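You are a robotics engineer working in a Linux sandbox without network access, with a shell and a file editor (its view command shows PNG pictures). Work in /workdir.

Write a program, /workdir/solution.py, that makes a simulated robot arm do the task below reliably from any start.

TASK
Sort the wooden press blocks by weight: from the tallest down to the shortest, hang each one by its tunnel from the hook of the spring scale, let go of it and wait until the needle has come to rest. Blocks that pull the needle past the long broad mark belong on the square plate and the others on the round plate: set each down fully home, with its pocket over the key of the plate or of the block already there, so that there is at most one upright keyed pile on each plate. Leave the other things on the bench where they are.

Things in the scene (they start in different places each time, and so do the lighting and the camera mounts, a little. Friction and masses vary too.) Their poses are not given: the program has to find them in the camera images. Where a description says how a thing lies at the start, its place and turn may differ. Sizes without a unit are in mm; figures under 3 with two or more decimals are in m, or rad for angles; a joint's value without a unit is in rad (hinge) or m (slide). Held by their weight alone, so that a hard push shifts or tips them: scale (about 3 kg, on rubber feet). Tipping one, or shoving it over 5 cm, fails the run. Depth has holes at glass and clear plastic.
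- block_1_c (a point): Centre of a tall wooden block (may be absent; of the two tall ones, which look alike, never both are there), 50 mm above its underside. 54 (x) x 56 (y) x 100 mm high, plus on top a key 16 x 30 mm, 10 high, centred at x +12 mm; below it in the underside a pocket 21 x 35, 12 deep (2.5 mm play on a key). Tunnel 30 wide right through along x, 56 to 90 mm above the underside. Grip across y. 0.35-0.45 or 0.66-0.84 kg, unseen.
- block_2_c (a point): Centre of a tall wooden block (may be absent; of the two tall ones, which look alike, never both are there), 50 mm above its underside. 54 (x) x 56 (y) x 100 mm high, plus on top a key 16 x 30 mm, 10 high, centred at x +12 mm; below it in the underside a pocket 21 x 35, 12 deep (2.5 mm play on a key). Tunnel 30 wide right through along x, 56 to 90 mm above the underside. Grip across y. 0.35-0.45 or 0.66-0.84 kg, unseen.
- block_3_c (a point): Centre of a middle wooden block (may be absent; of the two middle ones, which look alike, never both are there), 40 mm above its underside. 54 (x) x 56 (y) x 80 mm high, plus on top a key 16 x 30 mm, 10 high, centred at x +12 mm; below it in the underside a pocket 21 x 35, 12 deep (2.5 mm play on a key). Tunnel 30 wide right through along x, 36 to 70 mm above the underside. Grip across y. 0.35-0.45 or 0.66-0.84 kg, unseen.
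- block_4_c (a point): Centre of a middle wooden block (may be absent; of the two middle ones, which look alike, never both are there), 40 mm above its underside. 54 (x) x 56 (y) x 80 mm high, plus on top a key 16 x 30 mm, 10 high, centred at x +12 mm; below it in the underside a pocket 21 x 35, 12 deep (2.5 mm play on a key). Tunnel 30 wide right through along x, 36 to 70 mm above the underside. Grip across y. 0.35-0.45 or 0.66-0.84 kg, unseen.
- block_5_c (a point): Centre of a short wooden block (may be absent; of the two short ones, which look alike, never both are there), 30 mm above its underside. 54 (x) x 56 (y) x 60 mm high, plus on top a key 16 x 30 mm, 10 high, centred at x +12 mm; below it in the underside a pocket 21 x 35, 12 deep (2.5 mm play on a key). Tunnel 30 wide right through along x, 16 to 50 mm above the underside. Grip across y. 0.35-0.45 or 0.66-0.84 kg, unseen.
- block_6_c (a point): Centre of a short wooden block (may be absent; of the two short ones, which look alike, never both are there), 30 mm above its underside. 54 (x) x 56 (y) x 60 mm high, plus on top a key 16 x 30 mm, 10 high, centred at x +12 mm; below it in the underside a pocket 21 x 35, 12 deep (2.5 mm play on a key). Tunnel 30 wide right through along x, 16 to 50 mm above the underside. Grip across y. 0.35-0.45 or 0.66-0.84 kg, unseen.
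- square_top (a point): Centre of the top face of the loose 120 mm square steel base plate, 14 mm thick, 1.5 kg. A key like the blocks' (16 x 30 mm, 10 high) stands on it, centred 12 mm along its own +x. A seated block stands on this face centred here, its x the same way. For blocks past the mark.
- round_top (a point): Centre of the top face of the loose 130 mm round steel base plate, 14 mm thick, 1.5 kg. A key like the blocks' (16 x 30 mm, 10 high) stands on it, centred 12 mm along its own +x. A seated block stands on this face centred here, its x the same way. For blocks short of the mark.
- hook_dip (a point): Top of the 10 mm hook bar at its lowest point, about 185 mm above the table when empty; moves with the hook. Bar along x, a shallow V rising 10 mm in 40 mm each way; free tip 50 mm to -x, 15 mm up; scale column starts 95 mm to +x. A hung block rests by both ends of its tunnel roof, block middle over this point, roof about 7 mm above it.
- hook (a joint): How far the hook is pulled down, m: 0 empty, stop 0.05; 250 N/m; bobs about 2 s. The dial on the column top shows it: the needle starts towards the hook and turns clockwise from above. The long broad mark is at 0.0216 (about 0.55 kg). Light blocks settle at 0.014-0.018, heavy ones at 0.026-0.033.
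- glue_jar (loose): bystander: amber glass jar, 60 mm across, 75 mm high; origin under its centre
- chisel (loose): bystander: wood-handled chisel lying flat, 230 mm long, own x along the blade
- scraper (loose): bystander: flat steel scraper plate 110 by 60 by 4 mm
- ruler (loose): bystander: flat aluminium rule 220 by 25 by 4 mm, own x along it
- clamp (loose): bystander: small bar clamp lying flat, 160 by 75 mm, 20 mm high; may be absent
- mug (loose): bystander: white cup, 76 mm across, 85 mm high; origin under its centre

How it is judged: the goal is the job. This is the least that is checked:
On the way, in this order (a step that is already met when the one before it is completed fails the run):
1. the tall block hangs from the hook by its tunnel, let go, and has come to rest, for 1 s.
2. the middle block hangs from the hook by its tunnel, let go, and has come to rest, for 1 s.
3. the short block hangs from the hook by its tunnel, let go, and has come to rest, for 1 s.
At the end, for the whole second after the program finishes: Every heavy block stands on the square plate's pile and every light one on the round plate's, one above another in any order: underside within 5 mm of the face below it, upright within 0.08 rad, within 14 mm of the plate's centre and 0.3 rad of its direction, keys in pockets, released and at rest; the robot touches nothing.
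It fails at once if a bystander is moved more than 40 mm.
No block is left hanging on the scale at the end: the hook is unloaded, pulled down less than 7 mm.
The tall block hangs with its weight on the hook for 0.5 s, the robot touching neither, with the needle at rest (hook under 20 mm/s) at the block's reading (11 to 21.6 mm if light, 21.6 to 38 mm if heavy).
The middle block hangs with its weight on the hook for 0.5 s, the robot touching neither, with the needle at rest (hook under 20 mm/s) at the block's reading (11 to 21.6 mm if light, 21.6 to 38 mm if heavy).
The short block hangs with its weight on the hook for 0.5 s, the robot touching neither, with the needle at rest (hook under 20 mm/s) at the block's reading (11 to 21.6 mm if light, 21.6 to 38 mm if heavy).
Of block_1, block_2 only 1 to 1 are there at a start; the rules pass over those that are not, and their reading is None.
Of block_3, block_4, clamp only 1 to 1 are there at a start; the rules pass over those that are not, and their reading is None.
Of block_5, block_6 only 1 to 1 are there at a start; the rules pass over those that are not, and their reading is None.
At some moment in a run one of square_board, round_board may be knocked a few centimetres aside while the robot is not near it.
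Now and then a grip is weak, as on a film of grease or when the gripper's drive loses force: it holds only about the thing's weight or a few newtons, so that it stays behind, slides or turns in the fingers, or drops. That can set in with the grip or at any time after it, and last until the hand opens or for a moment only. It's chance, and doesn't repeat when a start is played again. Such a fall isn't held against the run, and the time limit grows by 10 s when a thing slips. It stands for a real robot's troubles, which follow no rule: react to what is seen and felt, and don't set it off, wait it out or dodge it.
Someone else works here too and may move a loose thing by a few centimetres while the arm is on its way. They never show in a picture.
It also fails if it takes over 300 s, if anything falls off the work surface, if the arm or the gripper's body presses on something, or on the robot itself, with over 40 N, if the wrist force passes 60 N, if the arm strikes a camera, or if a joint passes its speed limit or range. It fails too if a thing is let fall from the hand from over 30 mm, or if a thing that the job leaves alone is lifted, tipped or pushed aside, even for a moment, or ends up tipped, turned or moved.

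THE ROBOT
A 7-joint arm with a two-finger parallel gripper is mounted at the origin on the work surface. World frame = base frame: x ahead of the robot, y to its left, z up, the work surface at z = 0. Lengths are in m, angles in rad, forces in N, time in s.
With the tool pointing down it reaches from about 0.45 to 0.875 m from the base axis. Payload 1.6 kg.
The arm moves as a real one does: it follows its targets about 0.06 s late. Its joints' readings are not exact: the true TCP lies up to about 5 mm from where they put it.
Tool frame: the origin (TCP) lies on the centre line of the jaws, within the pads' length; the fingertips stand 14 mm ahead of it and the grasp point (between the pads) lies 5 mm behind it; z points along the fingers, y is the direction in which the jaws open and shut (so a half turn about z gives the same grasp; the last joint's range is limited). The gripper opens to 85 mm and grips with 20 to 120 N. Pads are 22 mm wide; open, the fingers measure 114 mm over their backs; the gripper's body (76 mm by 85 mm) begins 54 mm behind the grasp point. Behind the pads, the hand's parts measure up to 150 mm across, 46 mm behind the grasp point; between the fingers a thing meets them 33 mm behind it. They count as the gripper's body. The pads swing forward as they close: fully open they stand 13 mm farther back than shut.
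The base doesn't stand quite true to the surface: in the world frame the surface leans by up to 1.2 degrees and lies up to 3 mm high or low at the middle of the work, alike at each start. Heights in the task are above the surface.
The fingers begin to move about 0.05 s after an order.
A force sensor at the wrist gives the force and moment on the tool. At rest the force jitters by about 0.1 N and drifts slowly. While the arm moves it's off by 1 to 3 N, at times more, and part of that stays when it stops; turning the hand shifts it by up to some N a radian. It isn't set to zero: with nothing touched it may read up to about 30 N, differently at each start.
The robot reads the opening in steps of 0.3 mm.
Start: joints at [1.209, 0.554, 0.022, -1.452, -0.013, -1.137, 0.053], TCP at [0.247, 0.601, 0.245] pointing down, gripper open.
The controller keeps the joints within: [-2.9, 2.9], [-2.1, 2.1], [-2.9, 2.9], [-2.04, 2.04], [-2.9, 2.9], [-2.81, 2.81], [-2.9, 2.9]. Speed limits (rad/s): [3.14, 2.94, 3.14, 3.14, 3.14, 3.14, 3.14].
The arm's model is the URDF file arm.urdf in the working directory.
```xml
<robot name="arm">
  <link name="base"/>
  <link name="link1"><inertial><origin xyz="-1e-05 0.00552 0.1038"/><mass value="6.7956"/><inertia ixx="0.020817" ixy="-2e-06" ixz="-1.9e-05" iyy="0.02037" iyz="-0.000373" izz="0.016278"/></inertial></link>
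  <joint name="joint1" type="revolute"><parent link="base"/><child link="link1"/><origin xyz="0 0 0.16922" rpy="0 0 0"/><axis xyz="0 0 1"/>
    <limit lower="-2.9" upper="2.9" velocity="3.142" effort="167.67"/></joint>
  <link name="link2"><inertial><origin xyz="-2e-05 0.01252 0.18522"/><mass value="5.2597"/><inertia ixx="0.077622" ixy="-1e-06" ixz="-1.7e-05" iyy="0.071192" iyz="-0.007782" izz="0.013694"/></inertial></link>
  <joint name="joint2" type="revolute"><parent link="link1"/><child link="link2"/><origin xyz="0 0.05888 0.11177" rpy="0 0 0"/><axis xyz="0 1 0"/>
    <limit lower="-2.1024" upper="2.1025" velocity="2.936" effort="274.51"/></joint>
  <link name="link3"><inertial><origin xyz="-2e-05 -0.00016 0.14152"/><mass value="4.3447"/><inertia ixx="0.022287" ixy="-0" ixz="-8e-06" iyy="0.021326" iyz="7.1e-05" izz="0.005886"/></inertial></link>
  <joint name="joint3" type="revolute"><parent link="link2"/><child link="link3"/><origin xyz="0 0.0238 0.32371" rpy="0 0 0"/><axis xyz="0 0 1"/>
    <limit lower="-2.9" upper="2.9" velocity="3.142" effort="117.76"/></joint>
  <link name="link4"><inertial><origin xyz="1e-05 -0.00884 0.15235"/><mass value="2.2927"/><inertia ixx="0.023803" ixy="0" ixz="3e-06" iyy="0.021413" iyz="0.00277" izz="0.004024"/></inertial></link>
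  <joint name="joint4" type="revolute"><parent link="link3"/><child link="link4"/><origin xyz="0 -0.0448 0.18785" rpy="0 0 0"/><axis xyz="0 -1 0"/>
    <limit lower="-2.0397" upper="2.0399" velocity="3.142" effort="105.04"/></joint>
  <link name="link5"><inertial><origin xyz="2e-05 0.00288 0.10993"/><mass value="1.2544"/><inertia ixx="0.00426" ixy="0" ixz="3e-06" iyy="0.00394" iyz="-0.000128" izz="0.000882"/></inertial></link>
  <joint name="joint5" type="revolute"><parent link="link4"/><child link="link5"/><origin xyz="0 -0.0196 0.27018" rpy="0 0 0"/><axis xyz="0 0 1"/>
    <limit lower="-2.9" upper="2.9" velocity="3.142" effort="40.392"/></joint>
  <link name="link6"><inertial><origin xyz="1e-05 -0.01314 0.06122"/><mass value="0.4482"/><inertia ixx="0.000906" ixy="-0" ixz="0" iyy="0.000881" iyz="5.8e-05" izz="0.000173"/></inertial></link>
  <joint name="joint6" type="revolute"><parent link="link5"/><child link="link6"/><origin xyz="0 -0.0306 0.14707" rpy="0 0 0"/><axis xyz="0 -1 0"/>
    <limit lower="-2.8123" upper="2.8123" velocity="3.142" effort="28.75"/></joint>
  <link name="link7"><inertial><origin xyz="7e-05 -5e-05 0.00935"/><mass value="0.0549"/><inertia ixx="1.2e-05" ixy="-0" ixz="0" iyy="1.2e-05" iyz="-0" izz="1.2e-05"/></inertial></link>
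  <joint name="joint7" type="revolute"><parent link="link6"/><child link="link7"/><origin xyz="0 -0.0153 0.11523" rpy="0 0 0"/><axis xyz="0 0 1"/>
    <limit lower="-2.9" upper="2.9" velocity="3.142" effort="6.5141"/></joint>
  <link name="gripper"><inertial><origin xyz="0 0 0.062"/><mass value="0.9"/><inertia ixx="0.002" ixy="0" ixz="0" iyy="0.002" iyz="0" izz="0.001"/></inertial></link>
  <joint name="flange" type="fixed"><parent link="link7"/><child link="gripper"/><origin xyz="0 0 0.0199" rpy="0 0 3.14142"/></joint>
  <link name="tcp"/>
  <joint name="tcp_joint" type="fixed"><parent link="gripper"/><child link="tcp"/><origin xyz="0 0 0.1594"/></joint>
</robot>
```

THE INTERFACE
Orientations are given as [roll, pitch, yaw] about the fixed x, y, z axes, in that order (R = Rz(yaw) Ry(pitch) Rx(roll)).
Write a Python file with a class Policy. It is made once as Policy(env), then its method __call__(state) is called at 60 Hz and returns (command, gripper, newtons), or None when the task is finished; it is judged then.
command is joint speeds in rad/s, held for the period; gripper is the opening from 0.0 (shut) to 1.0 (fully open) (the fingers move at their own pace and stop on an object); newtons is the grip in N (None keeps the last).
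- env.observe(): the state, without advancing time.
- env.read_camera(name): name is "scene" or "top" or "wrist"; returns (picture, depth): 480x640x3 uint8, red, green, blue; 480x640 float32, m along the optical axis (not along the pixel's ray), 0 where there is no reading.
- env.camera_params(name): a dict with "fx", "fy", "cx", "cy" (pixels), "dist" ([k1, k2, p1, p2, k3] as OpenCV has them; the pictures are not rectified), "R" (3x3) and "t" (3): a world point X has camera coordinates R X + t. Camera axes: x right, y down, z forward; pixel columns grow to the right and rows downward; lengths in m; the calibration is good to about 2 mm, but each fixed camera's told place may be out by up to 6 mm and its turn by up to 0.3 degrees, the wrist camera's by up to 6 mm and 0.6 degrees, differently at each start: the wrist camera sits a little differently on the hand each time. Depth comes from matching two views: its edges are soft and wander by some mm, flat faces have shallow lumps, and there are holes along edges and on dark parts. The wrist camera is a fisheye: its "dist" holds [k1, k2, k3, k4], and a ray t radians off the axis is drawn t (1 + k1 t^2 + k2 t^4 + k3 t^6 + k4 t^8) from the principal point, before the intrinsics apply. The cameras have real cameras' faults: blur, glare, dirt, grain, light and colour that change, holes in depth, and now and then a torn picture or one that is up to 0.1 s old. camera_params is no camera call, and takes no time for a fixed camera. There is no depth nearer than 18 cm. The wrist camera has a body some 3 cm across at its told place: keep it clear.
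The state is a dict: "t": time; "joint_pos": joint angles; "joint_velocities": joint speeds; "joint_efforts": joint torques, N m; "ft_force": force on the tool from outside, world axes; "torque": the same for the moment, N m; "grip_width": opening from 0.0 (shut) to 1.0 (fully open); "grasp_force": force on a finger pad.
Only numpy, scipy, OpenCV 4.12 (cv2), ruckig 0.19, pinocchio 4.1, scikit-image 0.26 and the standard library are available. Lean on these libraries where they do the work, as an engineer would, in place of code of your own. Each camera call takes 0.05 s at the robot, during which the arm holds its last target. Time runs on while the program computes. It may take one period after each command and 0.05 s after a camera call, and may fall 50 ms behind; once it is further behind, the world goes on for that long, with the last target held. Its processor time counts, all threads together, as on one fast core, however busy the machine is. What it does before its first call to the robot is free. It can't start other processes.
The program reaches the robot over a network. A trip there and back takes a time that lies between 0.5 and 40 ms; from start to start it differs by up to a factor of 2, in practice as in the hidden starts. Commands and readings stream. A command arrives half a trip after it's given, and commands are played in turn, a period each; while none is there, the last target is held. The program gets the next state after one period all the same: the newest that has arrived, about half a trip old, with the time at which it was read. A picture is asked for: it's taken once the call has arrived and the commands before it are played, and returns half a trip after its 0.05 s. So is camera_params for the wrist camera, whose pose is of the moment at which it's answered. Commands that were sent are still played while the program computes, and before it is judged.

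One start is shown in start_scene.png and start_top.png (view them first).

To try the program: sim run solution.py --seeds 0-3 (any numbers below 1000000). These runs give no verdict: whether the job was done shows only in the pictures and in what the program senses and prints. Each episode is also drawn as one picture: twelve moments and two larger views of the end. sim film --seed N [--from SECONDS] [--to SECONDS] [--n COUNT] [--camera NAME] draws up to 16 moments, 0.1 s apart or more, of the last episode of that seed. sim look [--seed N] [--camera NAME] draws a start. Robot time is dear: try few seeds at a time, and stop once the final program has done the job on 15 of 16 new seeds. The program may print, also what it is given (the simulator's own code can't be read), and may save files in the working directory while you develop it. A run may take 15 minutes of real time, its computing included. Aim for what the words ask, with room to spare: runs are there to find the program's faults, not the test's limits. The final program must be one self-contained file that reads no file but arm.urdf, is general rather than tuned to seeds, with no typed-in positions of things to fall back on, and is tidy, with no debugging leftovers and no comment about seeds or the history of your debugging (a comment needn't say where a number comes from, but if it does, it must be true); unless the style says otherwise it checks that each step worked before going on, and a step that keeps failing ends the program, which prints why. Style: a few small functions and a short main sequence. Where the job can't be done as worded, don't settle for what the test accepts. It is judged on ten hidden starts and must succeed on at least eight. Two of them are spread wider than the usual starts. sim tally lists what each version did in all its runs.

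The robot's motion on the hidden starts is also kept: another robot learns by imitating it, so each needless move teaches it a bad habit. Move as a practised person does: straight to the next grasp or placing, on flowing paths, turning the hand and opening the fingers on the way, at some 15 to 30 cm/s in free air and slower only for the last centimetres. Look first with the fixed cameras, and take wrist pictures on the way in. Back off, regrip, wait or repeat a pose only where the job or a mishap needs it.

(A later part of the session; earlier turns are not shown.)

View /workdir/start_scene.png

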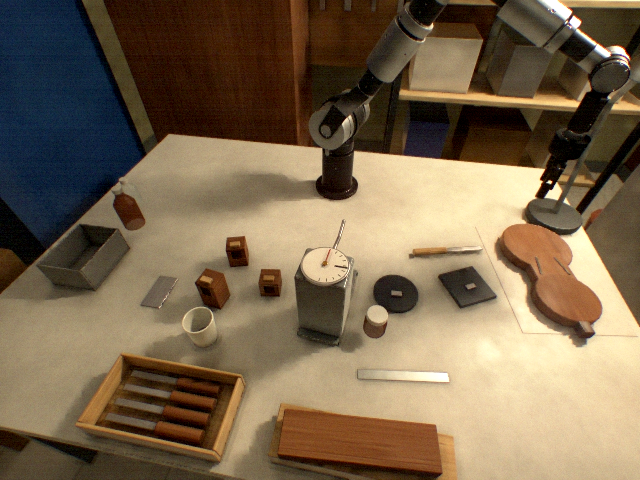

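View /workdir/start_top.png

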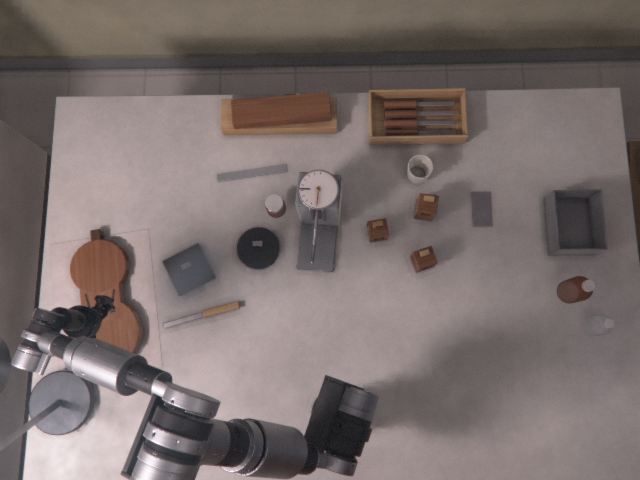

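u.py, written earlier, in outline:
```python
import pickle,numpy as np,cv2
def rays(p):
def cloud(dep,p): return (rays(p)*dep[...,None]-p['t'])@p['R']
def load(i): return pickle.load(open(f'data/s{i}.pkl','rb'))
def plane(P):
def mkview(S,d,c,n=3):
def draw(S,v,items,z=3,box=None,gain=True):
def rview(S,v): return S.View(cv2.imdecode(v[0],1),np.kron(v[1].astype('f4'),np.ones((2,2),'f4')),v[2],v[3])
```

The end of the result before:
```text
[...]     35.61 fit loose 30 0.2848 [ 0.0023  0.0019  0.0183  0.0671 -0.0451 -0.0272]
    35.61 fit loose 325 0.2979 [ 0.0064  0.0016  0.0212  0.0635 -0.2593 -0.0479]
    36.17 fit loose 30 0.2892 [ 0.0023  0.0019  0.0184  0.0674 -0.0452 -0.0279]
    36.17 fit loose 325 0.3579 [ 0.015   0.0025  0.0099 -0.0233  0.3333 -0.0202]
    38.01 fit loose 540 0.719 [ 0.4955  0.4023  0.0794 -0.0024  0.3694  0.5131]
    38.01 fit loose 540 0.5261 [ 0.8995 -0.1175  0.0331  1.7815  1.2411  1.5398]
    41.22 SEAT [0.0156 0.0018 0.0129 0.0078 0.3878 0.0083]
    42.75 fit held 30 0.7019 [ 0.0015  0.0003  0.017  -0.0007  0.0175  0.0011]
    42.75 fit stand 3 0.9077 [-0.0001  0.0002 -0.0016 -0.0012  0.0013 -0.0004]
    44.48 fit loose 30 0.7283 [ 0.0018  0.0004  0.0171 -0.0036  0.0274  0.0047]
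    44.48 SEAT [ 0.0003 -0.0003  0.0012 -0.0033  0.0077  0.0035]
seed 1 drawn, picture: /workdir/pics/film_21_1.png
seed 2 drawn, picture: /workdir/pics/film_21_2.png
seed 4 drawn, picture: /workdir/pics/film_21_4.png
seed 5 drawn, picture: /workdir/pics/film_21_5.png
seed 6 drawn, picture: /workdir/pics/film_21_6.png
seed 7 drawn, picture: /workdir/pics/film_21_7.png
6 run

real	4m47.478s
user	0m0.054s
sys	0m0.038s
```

```bash
cd /workdir; cat > z.py <<'E'
from u import *
import lib as S,sys
ims=[]
for a in sys.argv[1:]:
    sd,t=a.split(':');R=run(sd)
    n=min((n for n,v in enumerate(R['views']) if len(v[2])==8),key=lambda n:abs(R['views'][n][4]-float(t)));v=R['views'][n]
    f=[x for x in R['fits'] if x[0]==n];V=rview(S,v);V.free=np.unpackbits(f[0][6]).reshape(480,640)
    ims.append(draw(S,V,[(x[1],x[5][1]) for x in f[:1]],4,(255,200,415,350)))
while len(ims)%3: ims.append(ims[0]*0)
cv2.imwrite('pics/a.png',np.vstack([np.hstack(ims[k:k+3]) for k in range(0,len(ims),3)]))
E
python3 z.py 1:7.44 2:23.85 5:28.24 5:32.09 6:51.08 7:30.12 7:33.33 6:32.14 5:12.21
```

View /workdir/pics/a.png

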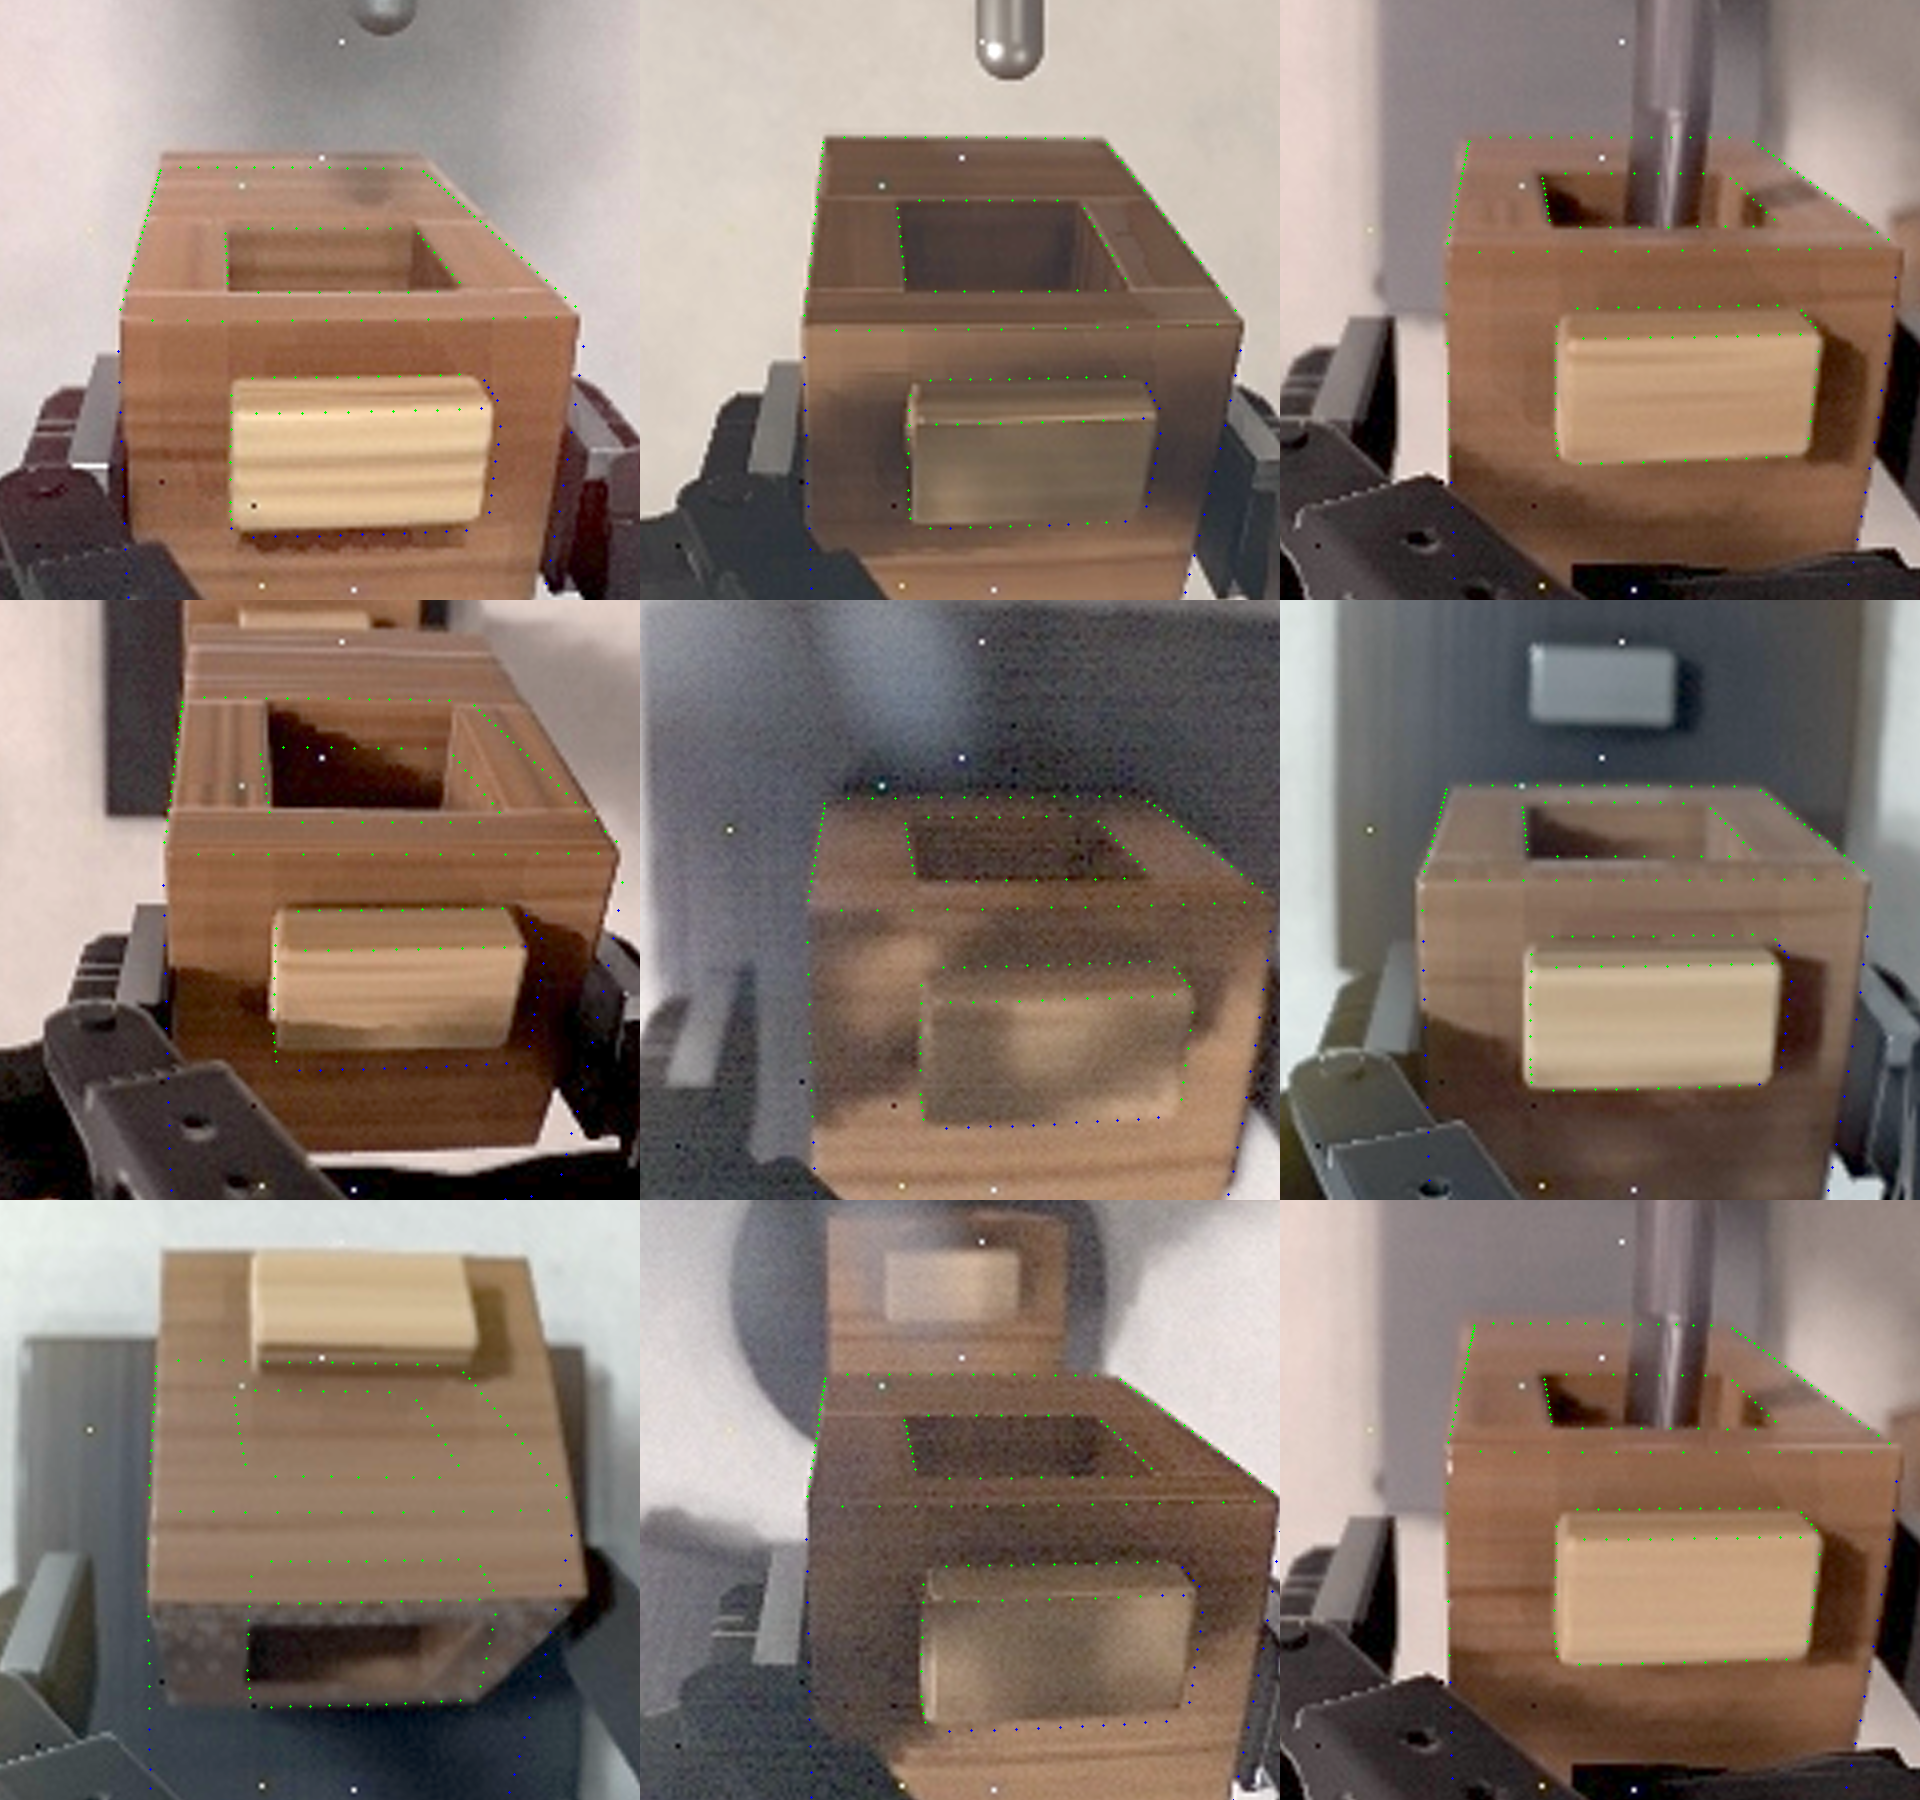

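```bash
cd /workdir; mkdir -p keep; for i in 1 2 3 4 5 6 7; do cp data/run$i.pkl data/run10$i.pkl; done
sed -i 's/\[1, 98\]/[1, 98, cv2.IMWRITE_JPEG_SAMPLING_FACTOR, cv2.IMWRITE_JPEG_SAMPLING_FACTOR_444]/' devtail.py
cat > bench.py <<'E'
import os;os.environ['OPENBLAS_NUM_THREADS']='1'
from u import *
import lib as S
from lib import *
from multiprocessing import Pool
cases=[]
for sd in(101,102,104,105,106,107):
    R=run(sd);L=np.array(R['log']);by={}
    for f in R['fits']:
        if f[4] in(HELD,LOOSE) and len(f[2])<500: by.setdefault(f[0],[]).append(f)
    for n,fs in by.items():
        v=R['views'][n];t=v[4]
        if sd==107 and 31<t<42: continue
        r=L[np.searchsorted(L[:,0],t)];H=pose(*r[20:26]);T=fs[-1][5][1]
        if (sd,round(t)) in((105,28),(107,30)): T=fs[0][5][1]
        if (sd,round(t))==(101,7): T=H@pose(z=.02)
        cases.append((sd,v,H,r[18]/2000,fs[0][1],fs[0][4],T))
def setup(V,wl,wc,sig,k,loc):
    s=cv2.sqrt(cv2.medianBlur(V.picture.astype('u1'),3).astype('f4')+8)
    s=cv2.transform(s,np.array([[.577*wl]*3,[.707*wc,0,-.707*wc],[-.41*wc,.82*wc,-.41*wc]]))
    s=cv2.GaussianBlur(s,(0,0),sig);gx,gy=cv2.Sobel(s,-1,1,0),cv2.Sobel(s,-1,0,1)
    xx,yy,xy=(cv2.transform(g,np.ones((1,3))) for g in(gx*gx,gy*gy,gx*gy))
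    V.tensor=cv2.merge([xx-yy,2*xy]);V.noise=k*float(np.median((xx+yy)[::8,::8]))+.1
    V.direction=V.tensor/(xx+yy+V.noise+loc*cv2.blur(xx+yy,(15,15)))[...,None]
def one(a):
    i,par=a;sd,v,H,gap,E,sl,T=cases[i];V=rview(S,v);setup(V,*par);pad=gap+np.array([0,.012])
    for x,y,z in((.011,pad,(-.008,.025)),(.011,-pad,(-.008,.025)),(-.004,(-.07,.07),(.035,.07))): V.hide(apply(H,np.array(list(product((-.03,x),y,z)))))
    G=[H@pose(pitch=p)@pose(z=z) for p,z in product(np.arange(-.36,.37,.06),np.arange(-.01,.029,.003))]
    ev=lambda f:f[0]*np.sqrt(len(V.visible(E,f[1]))/200)
    st=sorted((V.search(E,g,.004) for g in G),key=ev)[::-1][:10];fs=[V.refine(E,g,sl) for _,g in st]
    tr=V.refine(E,T,sl);lo=E[:,0,2].min()
    err=lambda f:max(abs(apply(inv(T)@f[1],lo*UP))*[1,1,.5])
    good=[f for f in fs+[tr] if err(f)<.002];bad=[f for f in fs if err(f)>=.002]
    return tr[0],max(map(ev,good),default=0)/max(map(ev,bad),default=.01),err(max(fs,key=ev))
with Pool(4) as P:
  for par in((1,1,.8,8,0),(.5,1.5,.8,8,0),(.25,1.5,.8,8,0),(1,1,1.2,8,0),(.5,1.5,1.2,8,0),(1,1,.8,4,.5),(.5,1.5,.8,4,.5),(.5,1.5,1.1,4,.5),(.35,1.5,1.1,4,.5),(.5,1.5,1.1,4,1),(.5,1.5,1.1,4,.25)):
    r=np.array(P.map(one,[(i,par) for i in range(len(cases))]))
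    print(par,'score',np.percentile(r[:,0],[0,10,50]).round(2),'ratio',np.sort(r[:,1])[:6].round(2),'err',(np.sort(r[:,2])[-4:]*1000).round(1),[(cases[i][0],round(cases[i][1][4])) for i in np.argsort(r[:,1])[:2]])
E
time python3 bench.py
```

```text
(1, 1, 0.8, 8, 0) score [0.57 0.67 0.77] ratio [0. 0. 0. 0. 0. 0.] err [50.4 50.5 50.5 50.5] [(101, 7), (101, 11)]
(0.5, 1.5, 0.8, 8, 0) score [0.57 0.65 0.77] ratio [0. 0. 0. 0. 0. 0.] err [50.5 50.6 50.6 50.7] [(101, 7), (101, 11)]
(0.25, 1.5, 0.8, 8, 0) score [0.53 0.63 0.74] ratio [0. 0. 0. 0. 0. 0.] err [50.5 50.5 50.8 50.9] [(101, 7), (101, 11)]
(1, 1, 1.2, 8, 0) score [0.55 0.65 0.75] ratio [0. 0. 0. 0. 0. 0.] err [50.5 50.5 50.5 50.5] [(101, 7), (101, 11)]
(0.5, 1.5, 1.2, 8, 0) score [0.57 0.65 0.76] ratio [0. 0. 0. 0. 0. 0.] err [50.5 50.5 50.7 50.7] [(101, 7), (101, 11)]
(1, 1, 0.8, 4, 0.5) score [0.52 0.59 0.67] ratio [0. 0. 0. 0. 0. 0.] err [50.4 50.5 50.5 50.6] [(101, 7), (101, 11)]
(0.5, 1.5, 0.8, 4, 0.5) score [0.53 0.6  0.67] ratio [0. 0. 0. 0. 0. 0.] err [50.5 50.6 50.7 50.7] [(101, 7), (101, 11)]
(0.5, 1.5, 1.1, 4, 0.5) score [0.53 0.59 0.66] ratio [0. 0. 0. 0. 0. 0.] err [50.5 50.6 50.7 50.7] [(101, 7), (101, 11)]
(0.35, 1.5, 1.1, 4, 0.5) score [0.52 0.59 0.66] ratio [0. 0. 0. 0. 0. 0.] err [50.5 50.5 50.7 50.8] [(101, 7), (101, 11)]
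(0.5, 1.5, 1.1, 4, 1) score [0.46 0.52 0.58] ratio [0. 0. 0. 0. 0. 0.] err [50.5 50.6 50.6 50.7] [(101, 7), (101, 11)]
(0.5, 1.5, 1.1, 4, 0.25) score [0.58 0.64 0.72] ratio [0. 0. 0. 0. 0. 0.] err [50.5 50.6 50.7 50.8] [(101, 7), (101, 11)]

real	0m59.857s
user	3m14.113s
sys	0m12.856s
```

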